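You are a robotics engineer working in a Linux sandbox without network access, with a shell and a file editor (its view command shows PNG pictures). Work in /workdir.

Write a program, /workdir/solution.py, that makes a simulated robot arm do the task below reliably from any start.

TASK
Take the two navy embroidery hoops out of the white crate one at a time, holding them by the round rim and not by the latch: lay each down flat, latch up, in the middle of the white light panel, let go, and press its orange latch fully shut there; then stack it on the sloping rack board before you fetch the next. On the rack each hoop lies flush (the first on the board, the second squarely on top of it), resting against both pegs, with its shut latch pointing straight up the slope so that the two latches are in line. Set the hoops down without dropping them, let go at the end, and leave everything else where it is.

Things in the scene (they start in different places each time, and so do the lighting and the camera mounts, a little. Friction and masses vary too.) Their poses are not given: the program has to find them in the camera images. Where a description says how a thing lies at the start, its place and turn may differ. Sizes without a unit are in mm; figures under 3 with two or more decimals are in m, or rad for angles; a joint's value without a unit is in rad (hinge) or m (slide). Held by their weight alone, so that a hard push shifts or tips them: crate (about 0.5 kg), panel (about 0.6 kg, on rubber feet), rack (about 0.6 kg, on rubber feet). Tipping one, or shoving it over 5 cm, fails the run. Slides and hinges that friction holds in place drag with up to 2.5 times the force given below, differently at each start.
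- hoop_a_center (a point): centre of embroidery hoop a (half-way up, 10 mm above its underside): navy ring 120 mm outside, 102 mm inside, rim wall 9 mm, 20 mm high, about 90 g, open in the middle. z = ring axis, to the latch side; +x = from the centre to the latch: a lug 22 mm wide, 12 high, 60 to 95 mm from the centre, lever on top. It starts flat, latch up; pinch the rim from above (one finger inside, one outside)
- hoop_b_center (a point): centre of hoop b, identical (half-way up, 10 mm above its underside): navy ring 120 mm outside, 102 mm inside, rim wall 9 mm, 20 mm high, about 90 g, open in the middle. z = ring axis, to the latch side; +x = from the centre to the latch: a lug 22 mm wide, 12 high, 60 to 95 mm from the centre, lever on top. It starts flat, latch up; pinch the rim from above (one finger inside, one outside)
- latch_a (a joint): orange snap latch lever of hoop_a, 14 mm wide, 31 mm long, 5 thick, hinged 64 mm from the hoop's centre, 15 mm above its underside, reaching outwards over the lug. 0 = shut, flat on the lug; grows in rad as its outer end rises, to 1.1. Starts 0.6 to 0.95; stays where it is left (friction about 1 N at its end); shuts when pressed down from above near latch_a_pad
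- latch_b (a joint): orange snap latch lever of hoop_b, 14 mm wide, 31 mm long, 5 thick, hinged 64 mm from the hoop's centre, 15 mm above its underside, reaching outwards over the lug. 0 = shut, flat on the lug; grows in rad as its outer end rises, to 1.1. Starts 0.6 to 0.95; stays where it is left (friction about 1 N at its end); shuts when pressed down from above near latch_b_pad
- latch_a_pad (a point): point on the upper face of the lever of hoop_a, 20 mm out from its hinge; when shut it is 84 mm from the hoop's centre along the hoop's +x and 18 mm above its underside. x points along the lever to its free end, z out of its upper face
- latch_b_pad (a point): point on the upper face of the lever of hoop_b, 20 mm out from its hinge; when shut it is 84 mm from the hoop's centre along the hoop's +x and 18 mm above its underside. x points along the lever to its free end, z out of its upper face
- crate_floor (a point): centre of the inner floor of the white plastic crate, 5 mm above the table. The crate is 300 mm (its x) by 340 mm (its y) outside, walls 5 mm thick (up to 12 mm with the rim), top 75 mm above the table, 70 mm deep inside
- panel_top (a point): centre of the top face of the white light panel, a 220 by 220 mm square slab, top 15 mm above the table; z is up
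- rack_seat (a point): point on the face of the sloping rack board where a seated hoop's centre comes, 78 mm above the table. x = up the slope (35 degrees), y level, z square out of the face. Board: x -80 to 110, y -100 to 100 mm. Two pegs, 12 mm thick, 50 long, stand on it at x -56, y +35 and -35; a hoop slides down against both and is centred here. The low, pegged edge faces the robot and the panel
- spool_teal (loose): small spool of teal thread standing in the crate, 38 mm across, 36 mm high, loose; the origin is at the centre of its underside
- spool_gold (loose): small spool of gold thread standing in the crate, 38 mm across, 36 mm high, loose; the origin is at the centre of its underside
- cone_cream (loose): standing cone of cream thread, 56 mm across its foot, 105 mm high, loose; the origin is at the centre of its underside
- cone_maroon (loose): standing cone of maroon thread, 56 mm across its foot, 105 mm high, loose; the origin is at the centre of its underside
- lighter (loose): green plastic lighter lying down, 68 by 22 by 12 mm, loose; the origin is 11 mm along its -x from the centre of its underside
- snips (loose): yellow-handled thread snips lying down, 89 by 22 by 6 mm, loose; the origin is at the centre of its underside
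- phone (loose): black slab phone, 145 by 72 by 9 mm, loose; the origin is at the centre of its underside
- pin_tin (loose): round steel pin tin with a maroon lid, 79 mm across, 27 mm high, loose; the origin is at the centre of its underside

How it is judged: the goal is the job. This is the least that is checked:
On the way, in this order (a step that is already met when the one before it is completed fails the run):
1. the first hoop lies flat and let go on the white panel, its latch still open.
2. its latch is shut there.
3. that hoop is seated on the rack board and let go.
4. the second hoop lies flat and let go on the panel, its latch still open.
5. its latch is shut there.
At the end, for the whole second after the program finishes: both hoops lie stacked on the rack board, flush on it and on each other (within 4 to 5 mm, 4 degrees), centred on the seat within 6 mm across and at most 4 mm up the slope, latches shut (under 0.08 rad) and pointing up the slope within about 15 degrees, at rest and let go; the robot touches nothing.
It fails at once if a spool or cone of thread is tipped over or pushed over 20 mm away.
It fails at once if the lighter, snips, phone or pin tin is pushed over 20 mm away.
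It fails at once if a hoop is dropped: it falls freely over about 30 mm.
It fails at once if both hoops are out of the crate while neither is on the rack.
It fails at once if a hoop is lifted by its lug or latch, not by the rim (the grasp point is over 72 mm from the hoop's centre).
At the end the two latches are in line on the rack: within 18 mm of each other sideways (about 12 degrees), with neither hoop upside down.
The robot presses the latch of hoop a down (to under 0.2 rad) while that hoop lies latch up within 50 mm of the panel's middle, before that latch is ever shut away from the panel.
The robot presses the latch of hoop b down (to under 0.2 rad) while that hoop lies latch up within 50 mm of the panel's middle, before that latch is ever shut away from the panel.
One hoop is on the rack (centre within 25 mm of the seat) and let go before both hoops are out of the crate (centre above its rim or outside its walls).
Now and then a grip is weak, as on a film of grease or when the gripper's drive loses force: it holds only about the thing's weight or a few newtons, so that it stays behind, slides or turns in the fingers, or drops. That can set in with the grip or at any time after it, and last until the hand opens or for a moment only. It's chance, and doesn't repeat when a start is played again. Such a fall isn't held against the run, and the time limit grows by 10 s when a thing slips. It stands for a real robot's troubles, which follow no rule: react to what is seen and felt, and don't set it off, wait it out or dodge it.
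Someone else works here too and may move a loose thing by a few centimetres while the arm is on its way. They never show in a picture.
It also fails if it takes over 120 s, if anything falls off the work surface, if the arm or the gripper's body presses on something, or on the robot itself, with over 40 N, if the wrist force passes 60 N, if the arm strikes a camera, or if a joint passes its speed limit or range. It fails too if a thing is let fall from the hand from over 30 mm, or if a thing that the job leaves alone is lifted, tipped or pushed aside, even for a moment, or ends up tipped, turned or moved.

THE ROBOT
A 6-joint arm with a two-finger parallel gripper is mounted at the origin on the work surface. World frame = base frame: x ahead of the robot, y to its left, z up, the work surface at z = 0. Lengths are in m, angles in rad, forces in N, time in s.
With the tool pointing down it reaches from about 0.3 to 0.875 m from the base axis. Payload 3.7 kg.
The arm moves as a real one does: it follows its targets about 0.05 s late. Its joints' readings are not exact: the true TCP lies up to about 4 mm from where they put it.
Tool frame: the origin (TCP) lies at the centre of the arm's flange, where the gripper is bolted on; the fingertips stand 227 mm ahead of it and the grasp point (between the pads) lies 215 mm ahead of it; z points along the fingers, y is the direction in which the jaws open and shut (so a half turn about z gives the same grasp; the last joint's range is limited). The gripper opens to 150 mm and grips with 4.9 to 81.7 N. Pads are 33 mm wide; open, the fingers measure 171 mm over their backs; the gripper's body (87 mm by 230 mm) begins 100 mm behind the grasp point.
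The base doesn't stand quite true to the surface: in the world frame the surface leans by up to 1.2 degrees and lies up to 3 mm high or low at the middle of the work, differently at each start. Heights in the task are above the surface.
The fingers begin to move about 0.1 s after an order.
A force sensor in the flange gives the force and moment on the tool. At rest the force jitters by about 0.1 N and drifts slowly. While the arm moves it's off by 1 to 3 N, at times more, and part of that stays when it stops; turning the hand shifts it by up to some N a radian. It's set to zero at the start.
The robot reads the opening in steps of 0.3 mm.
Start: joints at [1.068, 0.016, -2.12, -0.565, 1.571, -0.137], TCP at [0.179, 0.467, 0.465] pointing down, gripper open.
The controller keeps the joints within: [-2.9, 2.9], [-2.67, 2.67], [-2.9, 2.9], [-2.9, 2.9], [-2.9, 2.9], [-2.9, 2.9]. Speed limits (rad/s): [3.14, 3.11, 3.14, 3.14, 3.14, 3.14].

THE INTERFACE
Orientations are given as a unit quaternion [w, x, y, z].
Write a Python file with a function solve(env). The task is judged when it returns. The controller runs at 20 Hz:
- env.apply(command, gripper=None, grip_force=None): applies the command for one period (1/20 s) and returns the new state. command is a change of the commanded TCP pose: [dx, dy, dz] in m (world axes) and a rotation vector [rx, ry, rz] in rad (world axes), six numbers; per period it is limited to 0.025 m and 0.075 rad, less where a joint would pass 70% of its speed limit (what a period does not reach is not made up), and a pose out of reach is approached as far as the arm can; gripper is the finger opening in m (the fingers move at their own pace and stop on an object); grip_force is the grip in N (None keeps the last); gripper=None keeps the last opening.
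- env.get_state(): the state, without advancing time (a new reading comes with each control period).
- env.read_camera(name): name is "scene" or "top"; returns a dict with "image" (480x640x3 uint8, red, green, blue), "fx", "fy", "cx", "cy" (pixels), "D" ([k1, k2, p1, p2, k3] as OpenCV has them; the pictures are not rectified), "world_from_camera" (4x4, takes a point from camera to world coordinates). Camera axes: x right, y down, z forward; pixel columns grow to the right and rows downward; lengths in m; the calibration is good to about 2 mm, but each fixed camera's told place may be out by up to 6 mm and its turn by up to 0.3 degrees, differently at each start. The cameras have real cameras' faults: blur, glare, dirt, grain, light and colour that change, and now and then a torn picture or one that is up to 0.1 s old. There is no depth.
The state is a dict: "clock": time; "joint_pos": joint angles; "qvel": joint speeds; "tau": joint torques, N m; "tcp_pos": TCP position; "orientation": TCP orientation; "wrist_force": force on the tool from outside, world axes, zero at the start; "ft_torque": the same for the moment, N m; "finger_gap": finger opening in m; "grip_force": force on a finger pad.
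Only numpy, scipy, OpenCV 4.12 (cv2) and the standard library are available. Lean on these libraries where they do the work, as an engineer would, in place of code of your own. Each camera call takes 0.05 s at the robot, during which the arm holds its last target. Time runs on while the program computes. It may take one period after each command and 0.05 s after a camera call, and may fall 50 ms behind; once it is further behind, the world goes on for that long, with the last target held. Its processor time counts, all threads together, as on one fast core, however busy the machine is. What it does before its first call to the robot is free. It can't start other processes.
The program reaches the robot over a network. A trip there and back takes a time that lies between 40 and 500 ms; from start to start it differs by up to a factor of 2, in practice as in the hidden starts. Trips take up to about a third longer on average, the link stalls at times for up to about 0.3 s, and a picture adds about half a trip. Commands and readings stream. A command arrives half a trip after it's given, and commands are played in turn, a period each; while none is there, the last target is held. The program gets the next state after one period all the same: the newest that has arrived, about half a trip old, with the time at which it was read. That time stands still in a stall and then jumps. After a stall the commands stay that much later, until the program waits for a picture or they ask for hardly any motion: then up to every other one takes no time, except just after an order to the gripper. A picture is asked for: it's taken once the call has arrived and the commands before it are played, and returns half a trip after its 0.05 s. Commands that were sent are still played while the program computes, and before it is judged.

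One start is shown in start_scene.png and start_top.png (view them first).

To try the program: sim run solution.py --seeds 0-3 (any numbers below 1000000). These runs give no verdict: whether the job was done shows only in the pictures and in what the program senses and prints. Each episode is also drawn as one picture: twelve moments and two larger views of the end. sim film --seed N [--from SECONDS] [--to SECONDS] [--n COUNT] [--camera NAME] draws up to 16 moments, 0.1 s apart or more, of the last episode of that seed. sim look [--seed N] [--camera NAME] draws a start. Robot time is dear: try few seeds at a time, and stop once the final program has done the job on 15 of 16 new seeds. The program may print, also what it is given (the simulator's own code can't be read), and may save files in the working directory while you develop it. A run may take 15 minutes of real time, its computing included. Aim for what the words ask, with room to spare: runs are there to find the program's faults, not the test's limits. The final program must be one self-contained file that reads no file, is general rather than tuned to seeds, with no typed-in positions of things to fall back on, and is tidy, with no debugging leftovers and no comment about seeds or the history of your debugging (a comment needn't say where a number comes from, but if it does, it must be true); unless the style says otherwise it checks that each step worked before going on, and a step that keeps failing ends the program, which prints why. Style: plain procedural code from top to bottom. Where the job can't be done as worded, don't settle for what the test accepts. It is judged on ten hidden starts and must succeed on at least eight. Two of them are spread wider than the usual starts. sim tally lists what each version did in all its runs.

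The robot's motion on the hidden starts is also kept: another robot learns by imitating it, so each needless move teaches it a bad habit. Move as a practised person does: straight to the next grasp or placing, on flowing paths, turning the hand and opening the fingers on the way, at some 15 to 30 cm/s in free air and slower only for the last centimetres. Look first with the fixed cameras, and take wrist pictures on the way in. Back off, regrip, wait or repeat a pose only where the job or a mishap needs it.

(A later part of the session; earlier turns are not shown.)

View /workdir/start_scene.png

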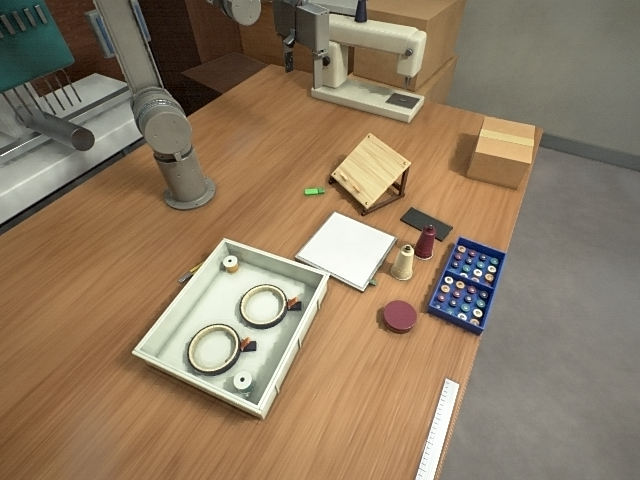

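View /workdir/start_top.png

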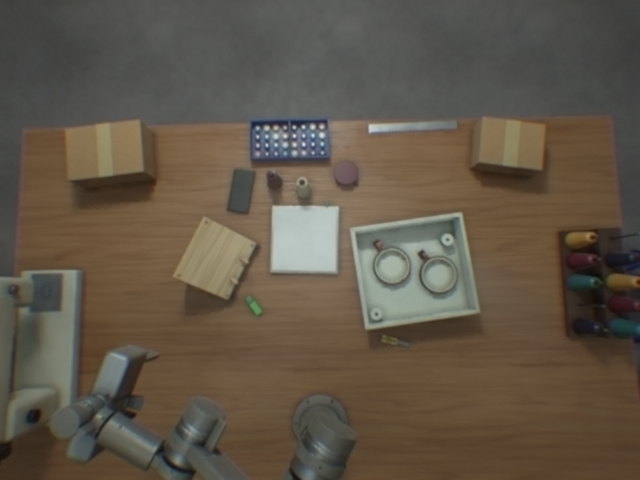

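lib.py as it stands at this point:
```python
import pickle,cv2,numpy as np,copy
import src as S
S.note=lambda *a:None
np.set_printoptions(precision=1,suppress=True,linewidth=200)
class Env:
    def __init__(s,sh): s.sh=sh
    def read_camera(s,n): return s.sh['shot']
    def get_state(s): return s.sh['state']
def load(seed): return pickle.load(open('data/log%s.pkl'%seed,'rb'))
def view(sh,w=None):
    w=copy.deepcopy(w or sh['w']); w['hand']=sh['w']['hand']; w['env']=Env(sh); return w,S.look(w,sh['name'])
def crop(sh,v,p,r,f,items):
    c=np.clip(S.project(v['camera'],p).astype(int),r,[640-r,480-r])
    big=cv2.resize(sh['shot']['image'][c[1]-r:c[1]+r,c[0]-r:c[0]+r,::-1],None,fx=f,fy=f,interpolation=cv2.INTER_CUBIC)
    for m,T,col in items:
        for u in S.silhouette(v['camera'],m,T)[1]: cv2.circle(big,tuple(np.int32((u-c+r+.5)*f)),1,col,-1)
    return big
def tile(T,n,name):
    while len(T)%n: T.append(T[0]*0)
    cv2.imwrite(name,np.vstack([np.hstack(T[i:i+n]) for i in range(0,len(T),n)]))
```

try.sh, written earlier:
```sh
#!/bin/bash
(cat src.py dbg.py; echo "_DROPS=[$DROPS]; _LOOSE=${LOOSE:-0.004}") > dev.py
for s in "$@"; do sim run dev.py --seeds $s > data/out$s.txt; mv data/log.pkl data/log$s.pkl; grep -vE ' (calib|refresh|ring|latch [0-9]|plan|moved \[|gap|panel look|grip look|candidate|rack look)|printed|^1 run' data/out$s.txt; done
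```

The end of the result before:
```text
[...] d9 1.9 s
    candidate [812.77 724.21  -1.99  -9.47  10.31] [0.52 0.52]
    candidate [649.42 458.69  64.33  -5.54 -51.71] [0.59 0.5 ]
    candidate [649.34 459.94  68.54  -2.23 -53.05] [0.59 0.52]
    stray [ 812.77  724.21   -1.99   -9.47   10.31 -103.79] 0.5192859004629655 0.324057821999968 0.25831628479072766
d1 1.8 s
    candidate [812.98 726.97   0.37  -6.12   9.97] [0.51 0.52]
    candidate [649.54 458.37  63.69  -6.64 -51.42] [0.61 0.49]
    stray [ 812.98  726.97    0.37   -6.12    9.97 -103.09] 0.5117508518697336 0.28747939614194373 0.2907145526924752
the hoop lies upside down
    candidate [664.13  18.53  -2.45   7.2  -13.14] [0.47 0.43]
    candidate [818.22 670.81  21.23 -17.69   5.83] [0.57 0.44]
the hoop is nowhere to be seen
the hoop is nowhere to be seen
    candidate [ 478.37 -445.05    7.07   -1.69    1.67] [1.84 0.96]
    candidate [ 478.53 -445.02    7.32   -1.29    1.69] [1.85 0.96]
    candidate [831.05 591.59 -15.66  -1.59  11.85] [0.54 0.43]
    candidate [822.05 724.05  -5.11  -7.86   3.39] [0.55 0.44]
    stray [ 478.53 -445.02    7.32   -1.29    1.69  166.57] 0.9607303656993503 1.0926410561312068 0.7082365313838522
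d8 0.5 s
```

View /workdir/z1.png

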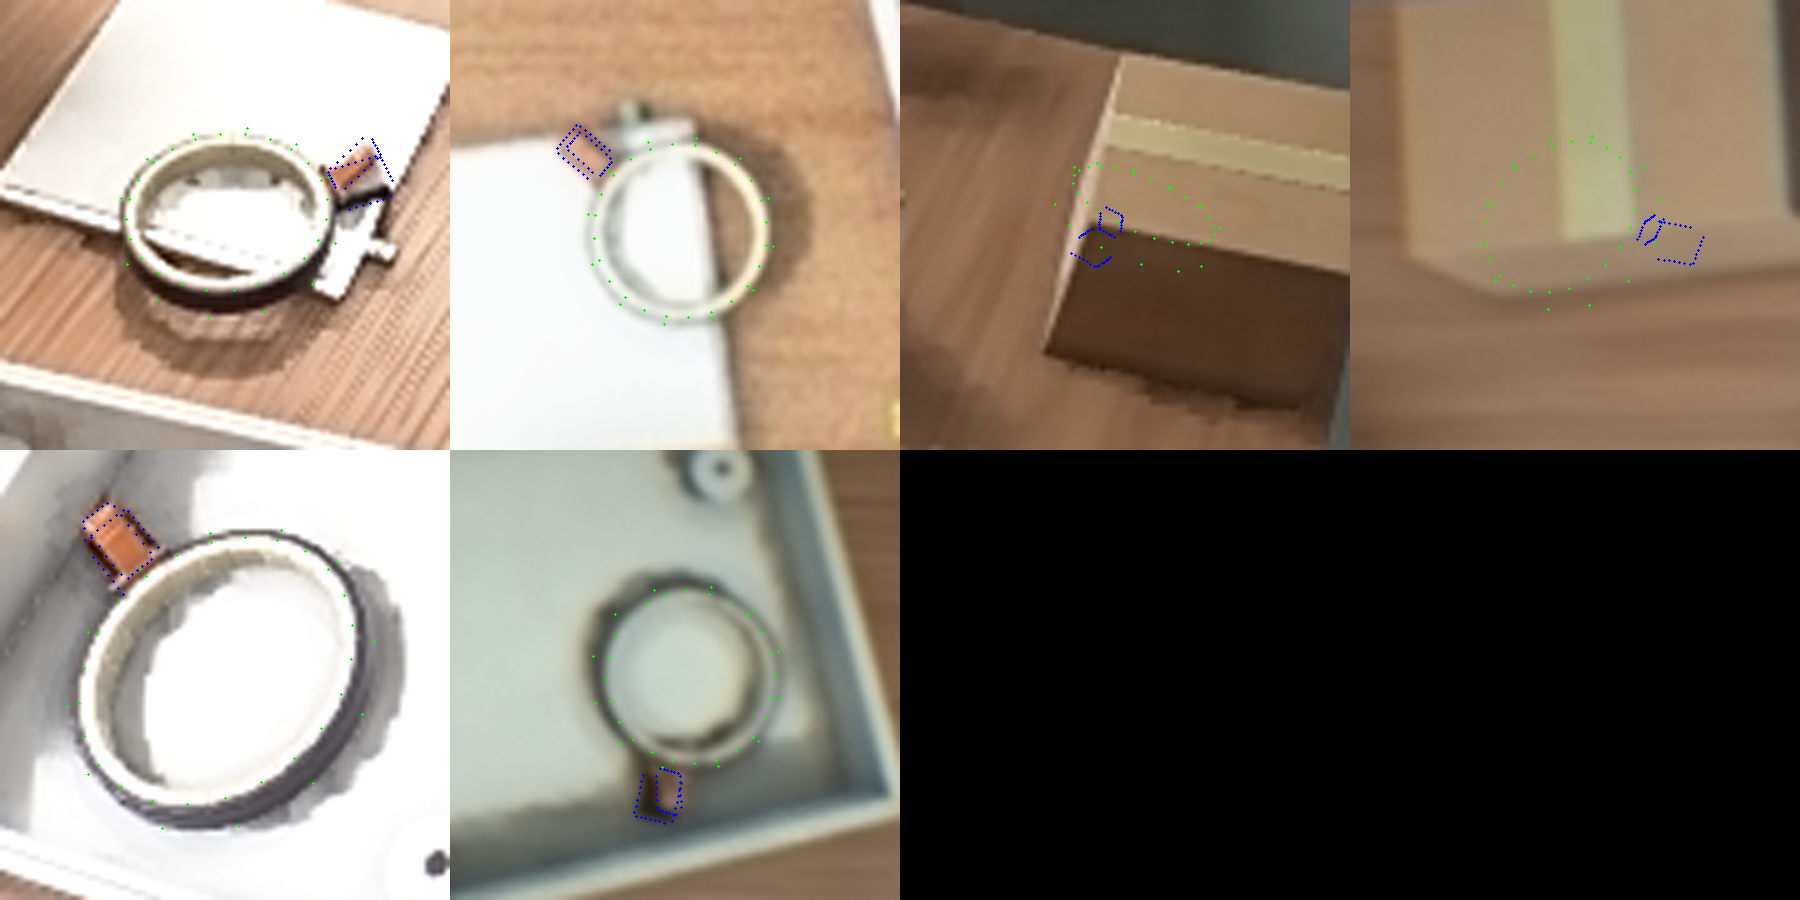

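```bash
cd /workdir; ls; sed -n '/^def shifted/,$p' src.py
```

```bash
cd /workdir; sim tally | tail -15; cat dbg.py try.sh
```

```text
data
dbg.py
dev.py
e1.py
e1_body.py
fits.pkl
grab.py
head.py
lib.py
m1.png
m2.png
mot.py
o0.png
o1.png
o2.png
o3.png
ortho.py
pics
shots.py
solution.py
src.py
start_scene.png
start_top.png
t1.py
t10.py
t11.py
t2.py
t3.py
t4.py
t5.py
t6.py
t7.py
t8.py
t9.py
tail.py
tr.py
try.sh
vis.py
z1.png
z2.png
def shifted(w, view, name):
    """The new pose of the crate, the panel or the rack if the view shows it to have been moved, else None."""
    before, model = place_of(w, name), MODELS[name](24)
    found = search([view], MODELS[name](6), before, (0.06, 0.06), 0.005, turns(-16, 17, 4))
    now, value = fit_outline(view, model, best_of(found), 0.004)
    change = to_vector(relative(before, now))
    note("refresh", name, change[[0, 1, 5]] * [1e3, 1e3, 57], value)  # DEV
    if value < THING_SEEN or (np.linalg.norm(change[:2]) < 0.007 and abs(change[5]) < 0.05):
        return None
    return now if value > score(view, model, before) + 0.3 else None


def refresh(w, view, *names):
    """Follow whichever of these things has been moved, once a second picture bears it out."""
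    for name in names:
        if shifted(w, view, name) is not None:
            view = look(w, "scene")
            now = shifted(w, view, name)
            if now is not None:
                print(f"the {name} has been moved")
                sight_thing(w, [view], name, now, 0.0)
                calibrate(w)


def is_seated(w, hoop, level):
    """Whether this pose is at that level of the rack, against the pegs and with the latch up the slope."""
    if hoop is None:
        return False
    up, across, height, tilt_x, tilt_y, yaw = to_vector(relative(seat_of(w, level), hoop))
    note("stack", level, up * 1e3, across * 1e3, height * 1e3, yaw * 57.3)  # DEV
    return (abs(up) < 0.0055 and abs(across) < 0.007 and abs(height) < 0.006
            and np.hypot(tilt_x, tilt_y) < 0.1 and abs(yaw) < 0.18)


def shows_seated(w, view, level):
    return is_seated(w, fit_hoop(view, seat_of(w, level), 0.008, 0.5, SHUT, ring_model(48, level + 1))[0], level)


def erase_hoop(view, hoop):
    """Wipe a known hoop's lining from the view, so that a search passes it by."""
    outline = project(view["camera"], transform(hoop, RING["points"][:96]))
    light = view["gradients"][LIGHT * view["rows"]:]
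    cv2.polylines(light, [np.int32(np.rint(outline))], True, (0, 0), 3)


def find_ring(views, base, reach, tilts, rests):
    """Search for a ring at these tilts, its lowest point at these heights; returns the best score and its pose."""
    attitudes = [pose([0, 0, rest + HOOP_RADIUS * np.sin(tilt)], rot([*(tilt * direction), 0]))
                 for tilt in np.radians(tilts) for direction in circle(1.0, max(1, round(42 * np.sin(tilt))))[0]
                 for rest in rests]
    found = search(views, COARSE_RING, base, reach, 0.004, attitudes)

    def scores(q):
        return [score(view, RING, to_pose(np.r_[q, 0])) for view in views]

    candidates = []
    for _ in range(10):
        T = best_of(found)
        rule_out(found, T[:3, 3], 0.01)
        q, _ = climb(lambda q: np.mean(scores(q)), to_vector(T)[:5], (0.004, 0.004, 0.005, 0.1, 0.1))
        # Any straight edge looks like a ring seen edge-on, but only from one camera.
        candidates.append((min(scores(q)), to_pose(np.r_[q, 0])))
        note("candidate", q * [1e3, 1e3, 1e3, 57, 57], np.array(scores(q)))  # DEV
    return max(candidates, key=lambda candidate: candidate[0])


def find_stray(w, views):
    """Find the hoop being worked on: lying about flat anywhere, or in any attitude near where it was lost."""
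    for view in views:
        for other in [place_of(w, "crate") @ hoop for hoop in w["waiting"]] + [seat_of(w, 0)] * w["stacked"]:
            erase_hoop(view, other)
    value, ring = find_ring(views, w["table"] @ WORK_AREA, WORK_REACH, (0, 8), (0.002, 0.008, 0.015))
    if value < 0.9:
        tilted = find_ring(views, laid_at(w, pose(w["lost_at"]), 0.0), (0.2, 0.2), range(0, 49, 8),
                           np.arange(0.002, 0.075, 0.008))
        value, ring = max((value, ring), tilted, key=lambda candidate: candidate[0])
    if value < 0.45:
        raise RuntimeError("the hoop is nowhere to be seen")
    hoop, _, upright = fit_latch(views, ring, np.pi, EITHER)
    overturned = fit_latch(views, ring @ pose(HOOP_TOP, rot([np.pi, 0, 0])), np.pi, EITHER)[2]
    note("stray", to_vector(hoop) * [1e3, 1e3, 1e3, 57, 57, 57], value, upright, overturned)  # DEV
    if overturned > upright:
        raise RuntimeError("the hoop lies upside down")
    if in_crate(w, hoop):
        return laid_at(w, hoop, FLOOR_HEIGHT)
    return laid_at(w, hoop, PANEL_HEIGHT) if mid_panel(w, hoop) else hoop


def lies_flat_on(w, hoop, name, height, reach):
    """Whether the hoop lies level at `height`, within `reach` of the middle of the crate or the panel."""
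    x, y, z, tilt_x, tilt_y, _ = to_vector(relative(place_of(w, name), hoop))
    return np.hypot(x, y) < reach and abs(z - height) < 0.006 and np.hypot(tilt_x, tilt_y) < 0.07


def in_crate(w, hoop):
    return lies_flat_on(w, hoop, "crate", FLOOR_HEIGHT, 0.14)


def mid_panel(w, hoop):
    """Near enough the panel's middle for the lug to be supported."""
    return lies_flat_on(w, hoop, "panel", PANEL_HEIGHT, 0.022)


# ---------------------------------------------------------------- motion

def measured_hand(w):
    state = w["state"]
    R = Rotation.from_quat(np.roll(state["orientation"], -1)).as_matrix()
    T = pose(state["tcp_pos"] + FINGER_LENGTH * R[:, 2], R * [1, -1, -1])
    return to_vector(T, state["joint_pos"][0] - state["joint_pos"][5])


def wrist_angle(q):
    """About where the last joint stands for this hand pose; 0.068 is the wrist's sideways offset."""
    return np.arctan2(q[1], q[0]) - 0.068 / np.hypot(q[0], q[1]) - q[5]


def step(w, q, order=None):
    """Command the hand pose q, and perhaps the gripper, for one period."""
    before, after = to_pose(w["hand"]), to_pose(q)
    shift = transform(after, [0, 0, FINGER_LENGTH]) - transform(before, [0, 0, FINGER_LENGTH])
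    turn = Rotation.from_matrix(after[:3, :3] @ before[:3, :3].T).as_rotvec()
    clock = w["state"]["clock"]
    w["state"] = w["env"].apply(np.r_[shift, turn], **(order or {}))
    w["hand"] = q
    w["sent"].append(q)
    w["grip"] = (order or {}).get("grip_force", w["grip"])
    w["fresh"] = w["state"]["clock"] > clock
    if w["fresh"]:
        w["readings"].append(w["state"])
        # The lag is the age, in periods, of the command that the reading matches while the hand moves briskly.
        sent = np.array(w["sent"][:-20:-1])[:, :3]
        age = np.linalg.norm(sent - measured_hand(w)[:3], axis=1).argmin()
        if 0 < age < len(sent) - 1 and np.linalg.norm(sent[age + 1] - sent[age - 1]) > 0.006:
            w["lag"] += 0.4 * (age - w["lag"])


def hold(w, periods, order=None):
    for i in range(periods):
        step(w, w["hand"], None if i else order)


def force_rise(w):
    """The wrist force less its level over the last half second or so, which takes out the sensor's drift."""
    return w["state"]["wrist_force"] - np.median([s["wrist_force"] for s in w["readings"][-14:]], axis=0)


def check_hold(w):
    """Raise if the held hoop has slipped, or if the grip has gone weak while it can still be put straight back."""
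    if w["held"] is None or w["held_gap"] is None:
        return
    if abs(w["state"]["finger_gap"] - w["held_gap"]) > 0.004:
        raise RuntimeError("the hoop slipped in the fingers")
    if above_pickup(w) and max(s["grip_force"] for s in w["readings"][-2:]) < 0.3 * w["grip"]:
        raise RuntimeError("the grip has gone weak")


def above_pickup(w):
    return np.linalg.norm(relative(to_pose(w["pickup"]), to_pose(w["hand"]))[:2, 3]) < 0.01


def move(w, *legs):
    """Go through the legs (hand pose, speed[, gripper order on setting out]) without stopping, rounding the corners.

    With a hoop in the hand it is the hoop's centre that travels straight.
    """
    pivot = np.zeros(3) if w["held"] is None else w["held"][:3, 3]
    corners = np.array([np.r_[transform(to_pose(q), pivot), q[3:]] for q in [w["hand"]] + [leg[0] for leg in legs]])
    times = [0.0]
    for a, b, leg in zip(corners, corners[1:], legs):
        times.append(times[-1] + max(np.linalg.norm((b - a)[:3]) / leg[1], np.linalg.norm((b - a)[3:5]) / TILT_RATE,
                                     abs(b[5] - a[5]) / TURN_RATE, abs(wrist_angle(b) - wrist_angle(a)) / WRIST_RATE,
                                     0.01))
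    window = np.hanning(11)[1:-1]
    ticks = np.arange(2 - len(window), int(times[-1] / PERIOD) + len(window) + 1) * PERIOD
    path = np.array([np.convolve(np.interp(ticks, times, c), window / window.sum(), "valid") for c in corners.T]).T
    orders = {round(t / PERIOD): leg[2] for t, leg in zip(times, legs) if len(leg) > 2}
    for i, q in enumerate(path):
        step(w, np.r_[transform(to_pose(q), -pivot), q[3:]], orders.get(i))
        check_hold(w)
        if i > w["lag"] + 8 and np.linalg.norm(force_rise(w)) > 22:
            step(w, w["hand"] + np.r_[np.clip(measured_hand(w) - w["hand"], -0.012, 0.012)[:3], 0, 0, 0])
            raise RuntimeError("the hand ran into something")


def feel(w, distance, overshoot, force):
    """Creep along the fingers until the force rises, then unload; returns the hand's pose at contact.

    The arm is stiff and the readings are late, so the pace is set by the overshoot that the contact can bear,
    and the hand waits while no reading comes.
    """
    axis = to_pose(w["hand"])[:3, 2]
    end = w["hand"][:3] @ axis - distance
    while w["hand"][:3] @ axis > end:
        step(w, backed(w["hand"], -overshoot / w["lag"] if w["fresh"] else 0.0))
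        check_hold(w)
        if force_rise(w) @ axis > force:
            touched = measured_hand(w)
            step(w, backed(w["hand"], (touched - w["hand"])[:3] @ axis))
            return touched
    raise RuntimeError("the hand met no resistance where it should have")


def travel(w, q, order, *then):
    """Finish leaving the last place, fly over everything on the table to the hand pose q, and go on from there."""
    legs, w["leaving"] = w["leaving"], []
    lead = (legs[-1][0] if legs else w["hand"])[:2] - q[:2]
    if np.linalg.norm(lead) > 0.15:
        entry = np.r_[q[:2] + 0.05 * lead / np.linalg.norm(lead), max(q[2], CRUISE_HEIGHT - 0.01), q[3:]]
        move(w, *legs, (entry, FAST, order), (q, FAST), *then)
    else:
        move(w, *legs, (q, BRISK, order), *then)


# ---------------------------------------------------------------- choosing a grasp

def grasp_pose(hoop, bearing, side, depth):
    """The hand astride the rim at `bearing` from the latch, its fingertips `depth` over the hoop's underside."""
    return hoop @ flat(0, 0, bearing) @ flat(RIM_RADIUS, 0, side * np.pi / 2, depth)


HAND_POINTS = np.vstack([
    grid_of([-0.0165, 0, 0.0165], np.outer([-1, 1], [OPEN_GAP / 2, OPEN_GAP / 2 + 0.011]).ravel(),
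            np.arange(0, BODY_START, 0.015)),
    grid_of([-0.044, 0, 0.044], np.linspace(-0.115, 0.115, 13), [BODY_START, BODY_START + 0.04])])


def hand_room(w, hand):
    """How far the open hand stays from the table, the crate, the rack and what lies in and on them."""
    points = transform(hand, HAND_POINTS)

    def local(T):
        return transform(np.linalg.inv(T), points).T

    def post(T, radius, height):
        x, y, z = local(T)
        return np.maximum(np.hypot(x, y) - radius, z - height).min()

    crate, seat = place_of(w, "crate"), seat_of(w, 0)
    x, y, z = local(crate)
    room = [np.maximum(abs(np.maximum(abs(x) - 0.149, abs(y) - 0.169)) - 0.004, z - 0.075).min(), z.min() + 0.012]
    x, y, z = local(seat)
    room.append(np.maximum(np.maximum(abs(x - 0.015) - 0.095, abs(y) - 0.1), z + 0.012).min())
    room += [post(seat @ pose([-0.056, y, 0]), 0.006, 0.05) for y in (-0.035, 0.035)]
    room += [post(crate @ spool, 0.019, 0.036) for spool in w["spools"]]
    for hoop in w["waiting"]:
        room += [post(crate @ hoop, HOOP_RADIUS, HOOP_HEIGHT), post(crate @ hoop @ pose([0.082, 0, 0]), 0.017, 0.042)]
    return min(room)


def plan_grasp(w, hoop, depth):
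    """Choose a grasp that has room, leaves the hoop in sight and needs little turning of the hand.

    Returns the hand's pose and the yaw at which it will lay the hoop on the panel, latch towards the rack's top.
    """
    panel = place_of(w, "panel")[:2, 3]
    turn = wrap(rack_yaw(w) - to_vector(hoop)[5])
    outline = transform(hoop, np.vstack([np.c_[circle(HOOP_RADIUS, 12)[0], np.full(12, HOOP_HEIGHT)],
                                         grid_of([0.07, 0.095], [-0.012, 0, 0.012], [HOOP_HEIGHT])]))
    options = []
    for bearing in np.radians(np.arange(45, 316, 11.25)):
        room = hand_room(w, grasp_pose(hoop, bearing, 1, depth))
        for side in (-1, 1):
            q = to_vector(grasp_pose(hoop, bearing, side, depth))
            q[5] += wrist_angle(q) - wrap(wrist_angle(q))
            hidden = 1 - in_sight(w["cameras"]["scene"], to_pose(backed(q, HOVER)), outline).mean()
            reach = np.hypot(*backed(q, FINGER_LENGTH)[:2])
            cost = 300 * max(0.0, 0.016 - room) + 50 * max(0.0, reach - 0.82, 0.33 - reach) + 2.5 * hidden
            for t in turn + 2 * np.pi * np.arange(-1, 2):
                yaw = q[5] + t
                if max(abs(wrist_angle(q)), abs(wrist_angle(np.r_[panel, 0, 0, 0, yaw]))) < WRIST_RANGE:
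                    turning = 0.3 * abs(q[5] - w["hand"][5]) + 0.5 * abs(t) + abs(yaw - rack_yaw(w))
                    options.append((cost + turning, room, q, yaw, bearing))
    _, room, q, yaw, bearing = min(options, key=lambda option: option[0])
    note("plan", np.degrees([bearing, q[5], yaw]), room)  # DEV
    if room < 0.003:
        raise RuntimeError("there is no room for the fingers at the hoop's rim")
    return q, yaw


# ---------------------------------------------------------------- the job

def take_hold(w, hoop):
    """With the fingers shut, check that the rim is between them, and note how the hoop sits in the hand."""
    gap = w["state"]["finger_gap"]
    note("gap", gap * 1e3, w["state"]["grip_force"])  # DEV
    if not 0.006 < gap < 0.018:
        raise RuntimeError(f"the fingers closed to {gap * 1000:.0f} mm, which is not the rim")
    w["pickup"] = measured_hand(w)
    x, y, z, _, _, yaw = to_vector(relative(to_pose(w["pickup"]), hoop))
    w["held"], w["held_gap"] = flat(x, np.sign(y) * (RIM_RADIUS - (gap - 0.008) / 2), yaw, z), gap


def let_go(w):
    w["held"] = None
    hold(w, 4, OPEN_HAND)


def hand_for(w, hoop, near_yaw):
    """The hand pose that puts the held hoop at `hoop`."""
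    return to_vector(hoop @ np.linalg.inv(w["held"]), near_yaw)


def fetch(w):
    """Grasp the hoop where it lies; returns the hand's yaw for laying it on the panel."""
    depth = 0.006 if w["heights_felt"] else 0.009
    q, yaw = plan_grasp(w, w["hoop"], depth)
    travel(w, backed(q, HOVER), OPEN_HAND)
    for _ in range(3):
        view, hoop, _ = see_hoop(w, w["hoop"], 0.055, np.pi, EITHER, "the hoop is not where it was")
        refresh(w, view, "panel", "rack")
        if w["unchecked"]:
            check_stack(w, view, "top")
        crate = place_of(w, "crate")
        for i, other in enumerate(w["waiting"]):
            seen, _ = fit_hoop(view, crate @ other, 0.05, 0.5, OPEN)
            if seen is not None:
                w["waiting"][i] = relative(crate, seen)
        change = to_vector(relative(w["hoop"], hoop))
        note("moved", change * [1e3, 1e3, 1e3, 57, 57, 57])  # DEV
        q = to_vector(hoop @ relative(w["hoop"], to_pose(q)), q[5])
        w["hoop"] = hoop
        if np.linalg.norm(change[:2]) < 0.008 and abs(change[5]) < 0.2:
            break
        print("the hoop has been moved")
        refresh(w, view, "crate")
        q, yaw = plan_grasp(w, hoop, depth)
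        move(w, (backed(q, HOVER), BRISK))
    move(w, (backed(q, 0.035), BRISK), (q, NEAR))
    hold(w, 6, SHUT_HAND)
    for _ in range(30):
        hold(w, 1)
        before, gap = (s["finger_gap"] for s in w["readings"][-2:])
        if gap < OPEN_GAP - 0.01 and abs(gap - before) < 0.0005:
            break
    take_hold(w, w["hoop"])
    return yaw


def lay_on_panel(w, yaw):
    """Carry the held hoop to the middle of the panel, set it down and let go; returns the hand's pose at contact."""
    q = hand_for(w, laid_at(w, pose(place_of(w, "panel")[:3, 3]), PANEL_HEIGHT) @ flat(0, 0, rack_yaw(w)), yaw)
    margin = 0.003 if w["heights_felt"] else 0.005
    if above_pickup(w) and lies_flat_on(w, w["hoop"], "panel", PANEL_HEIGHT, 0.05):
        legs = [(backed(w["hand"], 0.025), NEAR), (backed(q, 0.025), NEAR)]
    else:
        clear = backed(w["hand"], 0.07 if above_pickup(w) else 0.0)
        legs = [(clear, BRISK), (at_least(clear, CRUISE_HEIGHT), BRISK), (at_least(q, CRUISE_HEIGHT), FAST),
                (backed(q, 0.035), BRISK)]
    move(w, *legs, (backed(q, margin), NEAR, EASE_GRIP))
    touched = feel(w, 0.02, 0.002, 3.5)
    note("panel touch", (touched - q)[2] * 1e3, w["lag"])  # DEV
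    w["laid"] = dict(hand=to_pose(touched), held=w["held"], pickup=w["pickup"], source=w["hoop"])
    w["hoop"] = laid_at(w, to_pose(touched) @ w["held"], PANEL_HEIGHT)
    let_go(w)
    w["leaving"] = [(backed(w["hand"], 0.045), BRISK)]


def shut_latch(w):
    """Press the lever down along its arc with the shut fingertips."""
    yaw = (w["hand"][5] + regrasp_pose(w)[5]) / 2

    def over_latch(radius, height):
        q = to_vector(w["hoop"] @ pose([radius, 0, height]))
        return np.r_[q[:5], yaw]

    travel(w, over_latch(0.074, 0.072), SHUT_HAND)
    view, hoop, _ = see_hoop(w, w["hoop"], 0.012, 0.6, EITHER, "the hoop does not lie flat on the panel")
    note("panel look", to_vector(relative(w["hoop"], hoop)) * [1e3, 1e3, 1e3, 57, 57, 57])  # DEV
    laid, w["laid"] = w["laid"], None
    if laid:
        hoop = calibrate_on_hoop(w, view, hoop, laid["hand"], laid["held"], PANEL_HEIGHT)
    w["hoop"] = laid_at(w, hoop, PANEL_HEIGHT)
    refresh(w, view, "panel")
    if not mid_panel(w, w["hoop"]):
        raise RuntimeError("the hoop is not in the middle of the panel")

    margin = 0.0015 if w["heights_felt"] else 0.0055
    shut = over_latch(0.088, LATCH_TOP)
    move(w, (over_latch(0.077, 0.048), NEAR), (over_latch(0.081, 0.037), 0.06), (over_latch(0.086, 0.028), 0.05),
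         (backed(shut, margin), 0.04))
    touched = feel(w, margin + 0.008, 0.0011, 4.5)
    note("press", (touched - shut)[2] * 1e3, w["lag"])  # DEV
    w["leaving"] = [(backed(w["hand"], 0.022), 0.15, OPEN_HAND)]
    if touched[2] - shut[2] > margin + 0.003:
        raise RuntimeError("the lever stopped short")
    w["pressed"] = True

    # The shut lever gives the panel's height; with the set-down, that gives the height of the crate's floor.
    if not w["heights_felt"]:
        feel_height(w, touched[:3], PANEL_HEIGHT + LATCH_TOP, 0.0004)
        if laid and in_crate(w, laid["source"]):
            depth = laid["hand"][2, 3] - (touched[2] - LATCH_TOP)
            note("depth", depth * 1e3)  # DEV
            feel_height(w, laid["pickup"][:3] - [0, 0, depth], FLOOR_HEIGHT, 0.0008)
        w["heights_felt"] = True
        calibrate(w)
        w["hoop"] = laid_at(w, w["hoop"], PANEL_HEIGHT)


def regrasp_pose(w):
    """A quarter turn from the latch, so that the jaws are level on the rack, on the side away from the camera."""
    return to_vector(grasp_pose(w["hoop"], np.pi / 2, -1, 0.005), rack_yaw(w))


def regrasp(w):
    """Take the hoop by the rim again, and see how it sits in the hand and that its latch is shut."""
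    q = regrasp_pose(w)
    travel(w, backed(q, 0.04), OPEN_HAND, (q, NEAR))
    hold(w, 8, SHUT_HAND)
    view, hoop, _ = see_hoop(w, w["hoop"], 0.008, 0.3, SHUT, "the hoop is not in the fingers")
    note("grip look", to_vector(relative(w["hoop"], hoop)) * [1e3, 1e3, 1e3, 57, 57, 57])  # DEV
    w["hoop"] = hoop
    if score(view, latch_model(0.7), hoop) > max(LATCH_SEEN, score(view, latch_model(0.0), hoop) + 0.3):
        w["pressed"] = False
        raise RuntimeError("the latch is still open")
    take_hold(w, hoop)


def stack(w):
    """Carry the held hoop to the rack, set it down just up the slope from the pegs and let it settle on them."""
    level = w["stacked"]

    def over_seat(up_slope, height):
        return hand_for(w, seat_of(w, 0) @ pose([up_slope, 0, height]), rack_yaw(w))

    above = over_seat(0.012, 0.072)
    move(w, (backed(w["hand"], 0.06), BRISK),
         (at_least(w["hand"] + 0.15 * (above - w["hand"]), CRUISE_HEIGHT), FAST), (above, FAST))
    view, hoop, _ = see_hoop(w, to_pose(w["hand"]) @ w["held"], 0.008, 0.5, SHUT, "the hoop has moved in the fingers")
    hand = to_pose(measured_hand(w))
    change = to_vector(relative(hand @ w["held"], hoop))
    note("rack look", change * [1e3, 1e3, 1e3, 57, 57, 57])  # DEV
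    if np.linalg.norm(change[:2]) > 0.009:
        raise RuntimeError("the hoop has moved in the fingers")
    refresh(w, view, "rack")
    hoop = calibrate_on_hoop(w, view, hoop, hand, w["held"], None)
    w["held"][0, 3] = relative(hand, hoop)[0, 3]
    if abs(change[5]) > 0.12:
        w["held"] = w["held"] @ flat(0, 0, change[5])

    base, margin = level * HOOP_HEIGHT, 0.003 if w["things"]["rack"][0]["weights"].any() else 0.004
    move(w, (over_seat(0.009, base + 0.03), 0.15), (over_seat(0.0055, base + margin), NEAR, EASE_GRIP))
    touched = feel(w, 0.018, 0.0014, 3.0)
    w["hoop"] = to_pose(touched) @ w["held"]
    note("rack touch", to_vector(relative(seat_of(w, level), w["hoop"])) * [1e3, 1e3, 1e3, 57, 57, 57], w["lag"])  # DEV
    let_go(w)
    if level == 0:
        add_touch(w["things"]["rack"][0], w["hoop"], (1.0, 1.0, 0.0007))
        calibrate(w)
    w["leaving"] = [(backed(w["hand"], 0.07), BRISK)]


def check_stack(w, view, second_camera):
    """See that the hoop last stacked is seated; if it is not, it becomes the hoop being worked on again."""
    level, w["unchecked"] = w["stacked"] - 1, False
    if shows_seated(w, view, level) or shows_seated(w, look(w, second_camera), level):
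        return
    if w["hoop"] is not None:
        w["waiting"].insert(0, relative(place_of(w, "crate"), w["hoop"]))
    w["hoop"], w["pressed"], w["stacked"] = seat_of(w, level), True, level
    raise RuntimeError("the hoop is not seated on the rack")


def do_job(w):
    """Work on from whatever state the job is in."""
    while w["stacked"] < 2:
        if w["hoop"] is None:
            w["hoop"], w["pressed"] = place_of(w, "crate") @ w["waiting"].pop(0), False
        if not mid_panel(w, w["hoop"]) or abs(wrap(to_vector(w["hoop"])[5] - rack_yaw(w))) > 1.0:
            lay_on_panel(w, fetch(w))
        if not w["pressed"]:
            shut_latch(w)
        regrasp(w)
        stack(w)
        w["hoop"], w["unchecked"] = None, True
        w["stacked"] += 1
    if w["unchecked"]:
        travel(w, backed(w["hand"], 0.11), None)
        view = look(w, "scene")
        refresh(w, view, "rack")
        check_stack(w, view, "scene")


# ---------------------------------------------------------------- mishaps

def stop(w):
    """Brake, wait until the readings have caught up, and take the hand's pose from them."""
    velocity = w["sent"][-1] - w["sent"][-2]
    if np.linalg.norm(force_rise(w)) < 8:
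        for share in (0.7, 0.4, 0.15):
            step(w, w["hand"] + share * velocity)
    hold(w, round(w["lag"]) + 2)
    w["hand"] = measured_hand(w)


def look_around(w):
    """Swing aside, out of both cameras' way, and find the hoop wherever it has come to rest."""
    bearing = min(np.arctan2(w["hand"][1], w["hand"][0]) + 0.9, 1.4)
    aside = np.r_[0.36 * np.cos(bearing), 0.36 * np.sin(bearing), 0.23, 0, 0, w["hand"][5]]
    aside[5] += wrist_angle(aside) - np.clip(wrist_angle(aside), -2, 2)
    move(w, (at_least(w["hand"], 0.18), BRISK), (aside, FAST))
    views = [look(w, name) for name in CAMERAS]
    refresh(w, views[0], *MODELS)
    return find_stray(w, views)


def recover(w):
    """Put down what is still in the hand, and find the hoop again."""
    if w["hand"][2] < 0.2:  # not yet swung aside
        w["lost_at"] = measured_hand(w)[:3] if w["held"] is not None else w["hoop"][:3, 3]
    stop(w)
    w["leaving"], w["laid"], w["held_gap"] = [], None, None
    if w["held"] is not None and w["state"]["finger_gap"] > 0.005:
        if not above_pickup(w):
            lay_on_panel(w, rack_yaw(w) - to_vector(w["held"], rack_yaw(w) - w["hand"][5])[5])
            return
        rise = relative(to_pose(w["pickup"]), to_pose(w["hand"]))[2, 3]
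        move(w, (backed(w["pickup"], min(rise, 0.02)), NEAR, EASE_GRIP), (backed(w["pickup"], 0.001), 0.06))
    let_go(w)
    if w["hand"][2] < 0.2:
        move(w, (backed(w["hand"], max(0.095 - w["hand"][2], 0.07 if np.hypot(*w["hand"][3:5]) > 0.1 else 0)), BRISK))

    # Most often the hoop still lies flat about where it was last known to be.
    if w["hoop"][2, 2] > 0.995:
        hoop, angle = fit_hoop(look(w, "scene"), w["hoop"], 0.05, np.pi, EITHER)
        if angle is not None or (hoop is not None and np.linalg.norm((hoop - w["hoop"])[:3, 3]) < 0.012):
            w["hoop"] = hoop
            return
    w["hoop"] = look_around(w)
    if w["pressed"] and is_seated(w, w["hoop"], w["stacked"]):
        w["hoop"] = None
        w["stacked"] += 1


def solve(env):
    state = env.get_state()
    w = dict(env=env, state=state, readings=[state], fresh=True, lag=7.0, grip=0.0, leaving=[],
             cameras={}, things={}, table=pose([0, 0, SAG]), heights_felt=False,
             hoop=None, held=None, laid=None, pressed=False, stacked=0, unchecked=False)
    w["hand"] = measured_hand(w)
    w["sent"] = [w["hand"]] * 2
    expose(w)  # DEV

    for _ in range(3):
        try:
            if survey(w) < 2.8:  # otherwise the cameras disagree, as when a picture is torn
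                break
        except RuntimeError as trouble:
            print(trouble)
    if "spools" not in w:
        print("giving up: the scene cannot be made out")
        return

    mishaps = []
    while True:
        try:
            if mishaps:
                recover(w)
            do_job(w)
            print("done: both hoops are stacked on the rack with their latches shut")
            return
        except RuntimeError as mishap:
            print(f"at {w['state']['clock']:.1f} s: {mishap}")
            mishaps.append(str(mishap))
        if mishaps.count(mishaps[-1]) >= MAX_REPEATS or len(mishaps) >= MAX_MISHAPS:
            print(f"giving up, as this keeps happening: {mishaps[-1]}")
            return
        if w["state"]["clock"] > LAST_RETRY_TIME:
            print("giving up, as there is no time left to put that right")
            return
```

```text
version 1, grab.py: 1 runs, on seeds 0; peak wrist force 0 N, highest fall 0 mm, largest shift of a thing to be left alone 0 mm
version 2, grab.py: 20 runs, on seeds 0-19; peak wrist force 0 N, highest fall 0 mm, largest shift of a thing to be left alone 0 mm
version 3, e1.py: 1 runs, on seeds 2; peak wrist force 44 N, highest fall 0 mm, largest shift of a thing to be left alone 0 mm
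version 4, dev.py: 1 runs, on seeds 2; peak wrist force 25 N, highest fall 0 mm, largest shift of a thing to be left alone 0 mm
version 5, dev.py: 3 runs, on seeds 0,4,11; peak wrist force 21 N, highest fall 0 mm, largest shift of a thing to be left alone 0 mm
version 6, dev.py: 3 runs, on seeds 0,5,13; peak wrist force 22 N, highest fall 0 mm, largest shift of a thing to be left alone 0 mm
version 7, dev.py: 5 runs, on seeds 1,3,6-8; peak wrist force 22 N, highest fall 0 mm, largest shift of a thing to be left alone 0 mm
version 8, dev.py: 1 runs, on seeds 9; peak wrist force 4 N, highest fall 76 mm, largest shift of a thing to be left alone 0 mm
The program as it stands hasn't run.

import pickle as _pk, time as _tm, os as _os, traceback as _tb
np.set_printoptions(precision=2, suppress=True, linewidth=200)
_W={}; _LOG=[]; _SHOTS=[]
def expose(w): _W['w']=w
def note(*a):
    print('%6.2f'%_W['w']['state']['clock'], *[('%.3f'%x if isinstance(x,(float,np.floating)) else x) for x in a]); _LOG.append(('note',a))
class _Env:
    def __init__(s,e): s.e=e; s.prev=None; s.n=0; s.k=0; s.back=-1
    def get_state(s): return s.e.get_state()
    def apply(s,c,gripper=None,grip_force=None):
        w=_W['w']
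        if w.get('held') is not None and w.get('held_gap') is not None:
            if s.prev is not w['pickup']: s.prev=w['pickup']; s.n+=1; s.k=0
            s.k+=1
            if (s.n,s.k) in _DROPS: gripper=w['held_gap']+_LOOSE; s.back=8; print('TEST DROP',w['state']['clock'])
        s.back-=1
        if s.back==0 and gripper is None and w.get('held') is not None: gripper=0.0
        st=s.e.apply(c,gripper=gripper,grip_force=grip_force); _LOG.append(('step',_W['w']['hand'].copy(),gripper,grip_force,st)); return st
    def read_camera(s,n):
        c=s.e.read_camera(n); w=_W['w']
        _SHOTS.append(dict(name=n,shot=c,state=s.e.get_state(),w={k:(_pk.loads(_pk.dumps(v)) if k in('cameras','table','things','hand','held','waiting','spools','marks','middle','hoop','stacked','lost_at') else None) for k,v in w.items()})); return c
_solve=solve
def solve(env):
    try: _solve(_Env(env))
    except Exception: print(_tb.format_exc())
    finally: _pk.dump((_LOG,_SHOTS),open('data/log.pkl','wb'))
#!/bin/bash
(cat src.py dbg.py; echo "_DROPS=[$DROPS]; _LOOSE=${LOOSE:-0.004}") > dev.py
for s in "$@"; do sim run dev.py --seeds $s > data/out$s.txt; mv data/log.pkl data/log$s.pkl; grep -vE ' (calib|refresh|ring|latch [0-9]|plan|moved \[|gap|panel look|grip look|candidate|rack look)|printed|^1 run' data/out$s.txt; done
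```

```bash
cd /workdir; cat > t12.py <<'E'
from lib import *
from scipy.optimize import least_squares
np.set_printoptions(precision=3)
Q=[];P=[]
for s in (0,2,3,4,5,6,7,8,11,13):
    L,SH=load(s); st=[e for e in L if e[0]=='step']
    v=np.abs([e[4]['qvel'] for e in st]); i=np.unravel_index(v.argmax(),v.shape); q=np.array([e[4]['joint_pos'] for e in st])
    print(s,v.max(0)/3.14,'at',st[i[0]][4]['clock'],st[i[0]][4]['tcp_pos'],'range',q.min(0).round(1),q.max(0).round(1))
    for e in st[::5]:
        if abs(e[4]['orientation'][[0,3]]).max()<.01: Q.append(e[4]['joint_pos']);P.append(e[4]['tcp_pos'])
Q=np.array(Q);P=np.array(P); r=np.sqrt(P[:,0]**2+P[:,1]**2-.068**2)
A=np.c_[np.sin(Q[:,1]),np.cos(Q[:,1]),np.sin(Q[:,1]+Q[:,2]),np.cos(Q[:,1]+Q[:,2]),np.ones(len(Q))]
for y in (r,P[:,2]): c=np.linalg.lstsq(A,y,rcond=None)[0]; print(c,np.std(A@c-y))
E
python3 t12.py
```

```text
0 [0.264 0.271 0.216 0.499 0.119 0.444] at 19.225 [0.336 0.265 0.355] range [-0.8 -0.3 -2.8 -2.4  1.6 -2.6] [ 1.1  0.9 -1.9 -0.6  2.  -0.1]
2 [0.22  0.395 0.241 0.476 0.123 0.3  ] at 29.8 [0.37  0.09  0.321] range [-0.7 -0.2 -2.8 -2.2  1.6 -1.1] [ 1.1  0.9 -1.9 -0.6  2.   0.3]
3 [0.26  0.25  0.212 0.4   0.131 0.541] at 8.2833 [0.434 0.005 0.363] range [-0.7 -0.3 -2.6 -2.1  1.6 -2.5] [ 1.1  0.9 -2.1 -0.6  1.9  2.1]
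4 [0.257 0.341 0.199 0.472 0.173 0.612] at 8.6833 [ 0.464 -0.01   0.363] range [-0.7 -0.3 -2.6 -2.2  1.6 -2.7] [ 1.1  0.9 -2.  -0.6  2.  -0.1]
5 [0.246 0.247 0.208 0.467 0.155 0.351] at 52.7917 [0.415 0.231 0.354] range [-0.6 -0.2 -2.6 -2.2  1.6 -1.8] [ 1.1  0.9 -2.1 -0.6  2.   1. ]
6 [0.331 0.444 0.214 0.606 0.197 0.304] at 38.5583 [0.378 0.189 0.35 ] range [-0.7 -0.5 -2.8 -2.4  1.6 -1.6] [ 1.4  0.9 -1.9 -0.5  2.1  0.3]
7 [0.249 0.316 0.242 0.43  0.184 0.424] at 21.0417 [0.428 0.098 0.351] range [-0.8 -0.3 -2.6 -2.1  1.6 -2.6] [ 1.1  0.8 -1.8 -0.6  2.1 -0.1]
8 [0.258 0.25  0.234 0.459 0.096 0.484] at 42.925 [ 0.541 -0.054  0.362] range [-0.8 -0.4 -2.8 -2.4  1.6 -2.7] [ 1.1  1.  -1.7 -0.5  1.9  0.2]
11 [0.264 0.343 0.19  0.37  0.107 0.376] at 8.6833 [ 0.504 -0.346  0.364] range [-0.9 -0.3 -2.8 -2.3  1.6 -1.4] [ 1.1  0.9 -1.8 -0.6  1.9  1.7]
13 [0.265 0.342 0.212 0.482 0.101 0.279] at 18.75 [0.352 0.258 0.356] range [-0.6 -0.3 -2.8 -2.4  1.6 -1.8] [ 1.1  1.  -2.1 -0.6  1.9 -0.1]
[-0.069  0.362 -0.041  0.308  0.265] 0.003852322592372172
[-0.311  0.345 -0.066  0.11   0.096] 0.011423197629712048
```

```bash
cd /workdir; cat > t13.py <<'E'
from lib import *
from scipy.optimize import least_squares
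from scipy.spatial.transform import Rotation as Ro
np.set_printoptions(precision=4)
Q=[];P=[];Z=[]
for s in (0,2,3,4,5,6,7,8,11,13):
    for e in [e for e in load(s)[0] if e[0]=='step'][::5]:
        Q.append(e[4]['joint_pos']);P.append(e[4]['tcp_pos']);Z.append(Ro.from_quat(np.roll(e[4]['orientation'],-1)).as_matrix()[:,2])
Q,P,Z=map(np.array,(Q,P,Z)); c,s=np.cos(Q[:,0]),np.sin(Q[:,0])
loc=lambda V:np.c_[c*V[:,0]+s*V[:,1],-s*V[:,0]+c*V[:,1],V[:,2]]
p,z=loc(P),loc(Z); f=Q[:,2]-Q[:,1]; g=f-Q[:,3]
for k in (0,2):
    A=np.c_[np.sin(Q[:,1]),np.cos(Q[:,1]),np.sin(f),np.cos(f),np.sin(g),np.cos(g),z[:,k],np.ones(len(Q))]
    x=np.linalg.lstsq(A,p[:,k],rcond=None)[0]; print(x,np.std(A@x-p[:,k]))
A=np.c_[z[:,1],np.ones(len(Q))]; x=np.linalg.lstsq(A,p[:,1],rcond=None)[0]; print(x,np.std(A@x-p[:,1]))
i=Q[:,2].argmin(); print(Q[i],P[i],Z[i]); i=Q[:,3].argmin(); print(Q[i],P[i],Z[i])
E
python3 t13.py
```

```text
[ 0.4156 -0.     -0.3268  0.     -0.2126  0.      0.0499  0.    ] 2.754378851686121e-16
[-0.      0.4156 -0.      0.3268  0.      0.2126  0.0499  0.2746] 4.0997345835662554e-16
[0.0499 0.0682] 5.073809470818242e-17
[ 0.1169  0.3035 -2.8054 -1.7884  1.8554 -0.3977] [0.3407 0.1228 0.3509] [ 0.2033  0.3066 -0.9299]
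[ 0.6108  0.8882 -2.5468 -2.4184  1.8749 -0.4385] [0.3077 0.3169 0.2954] [ 0.2396  0.5333 -0.8113]
```

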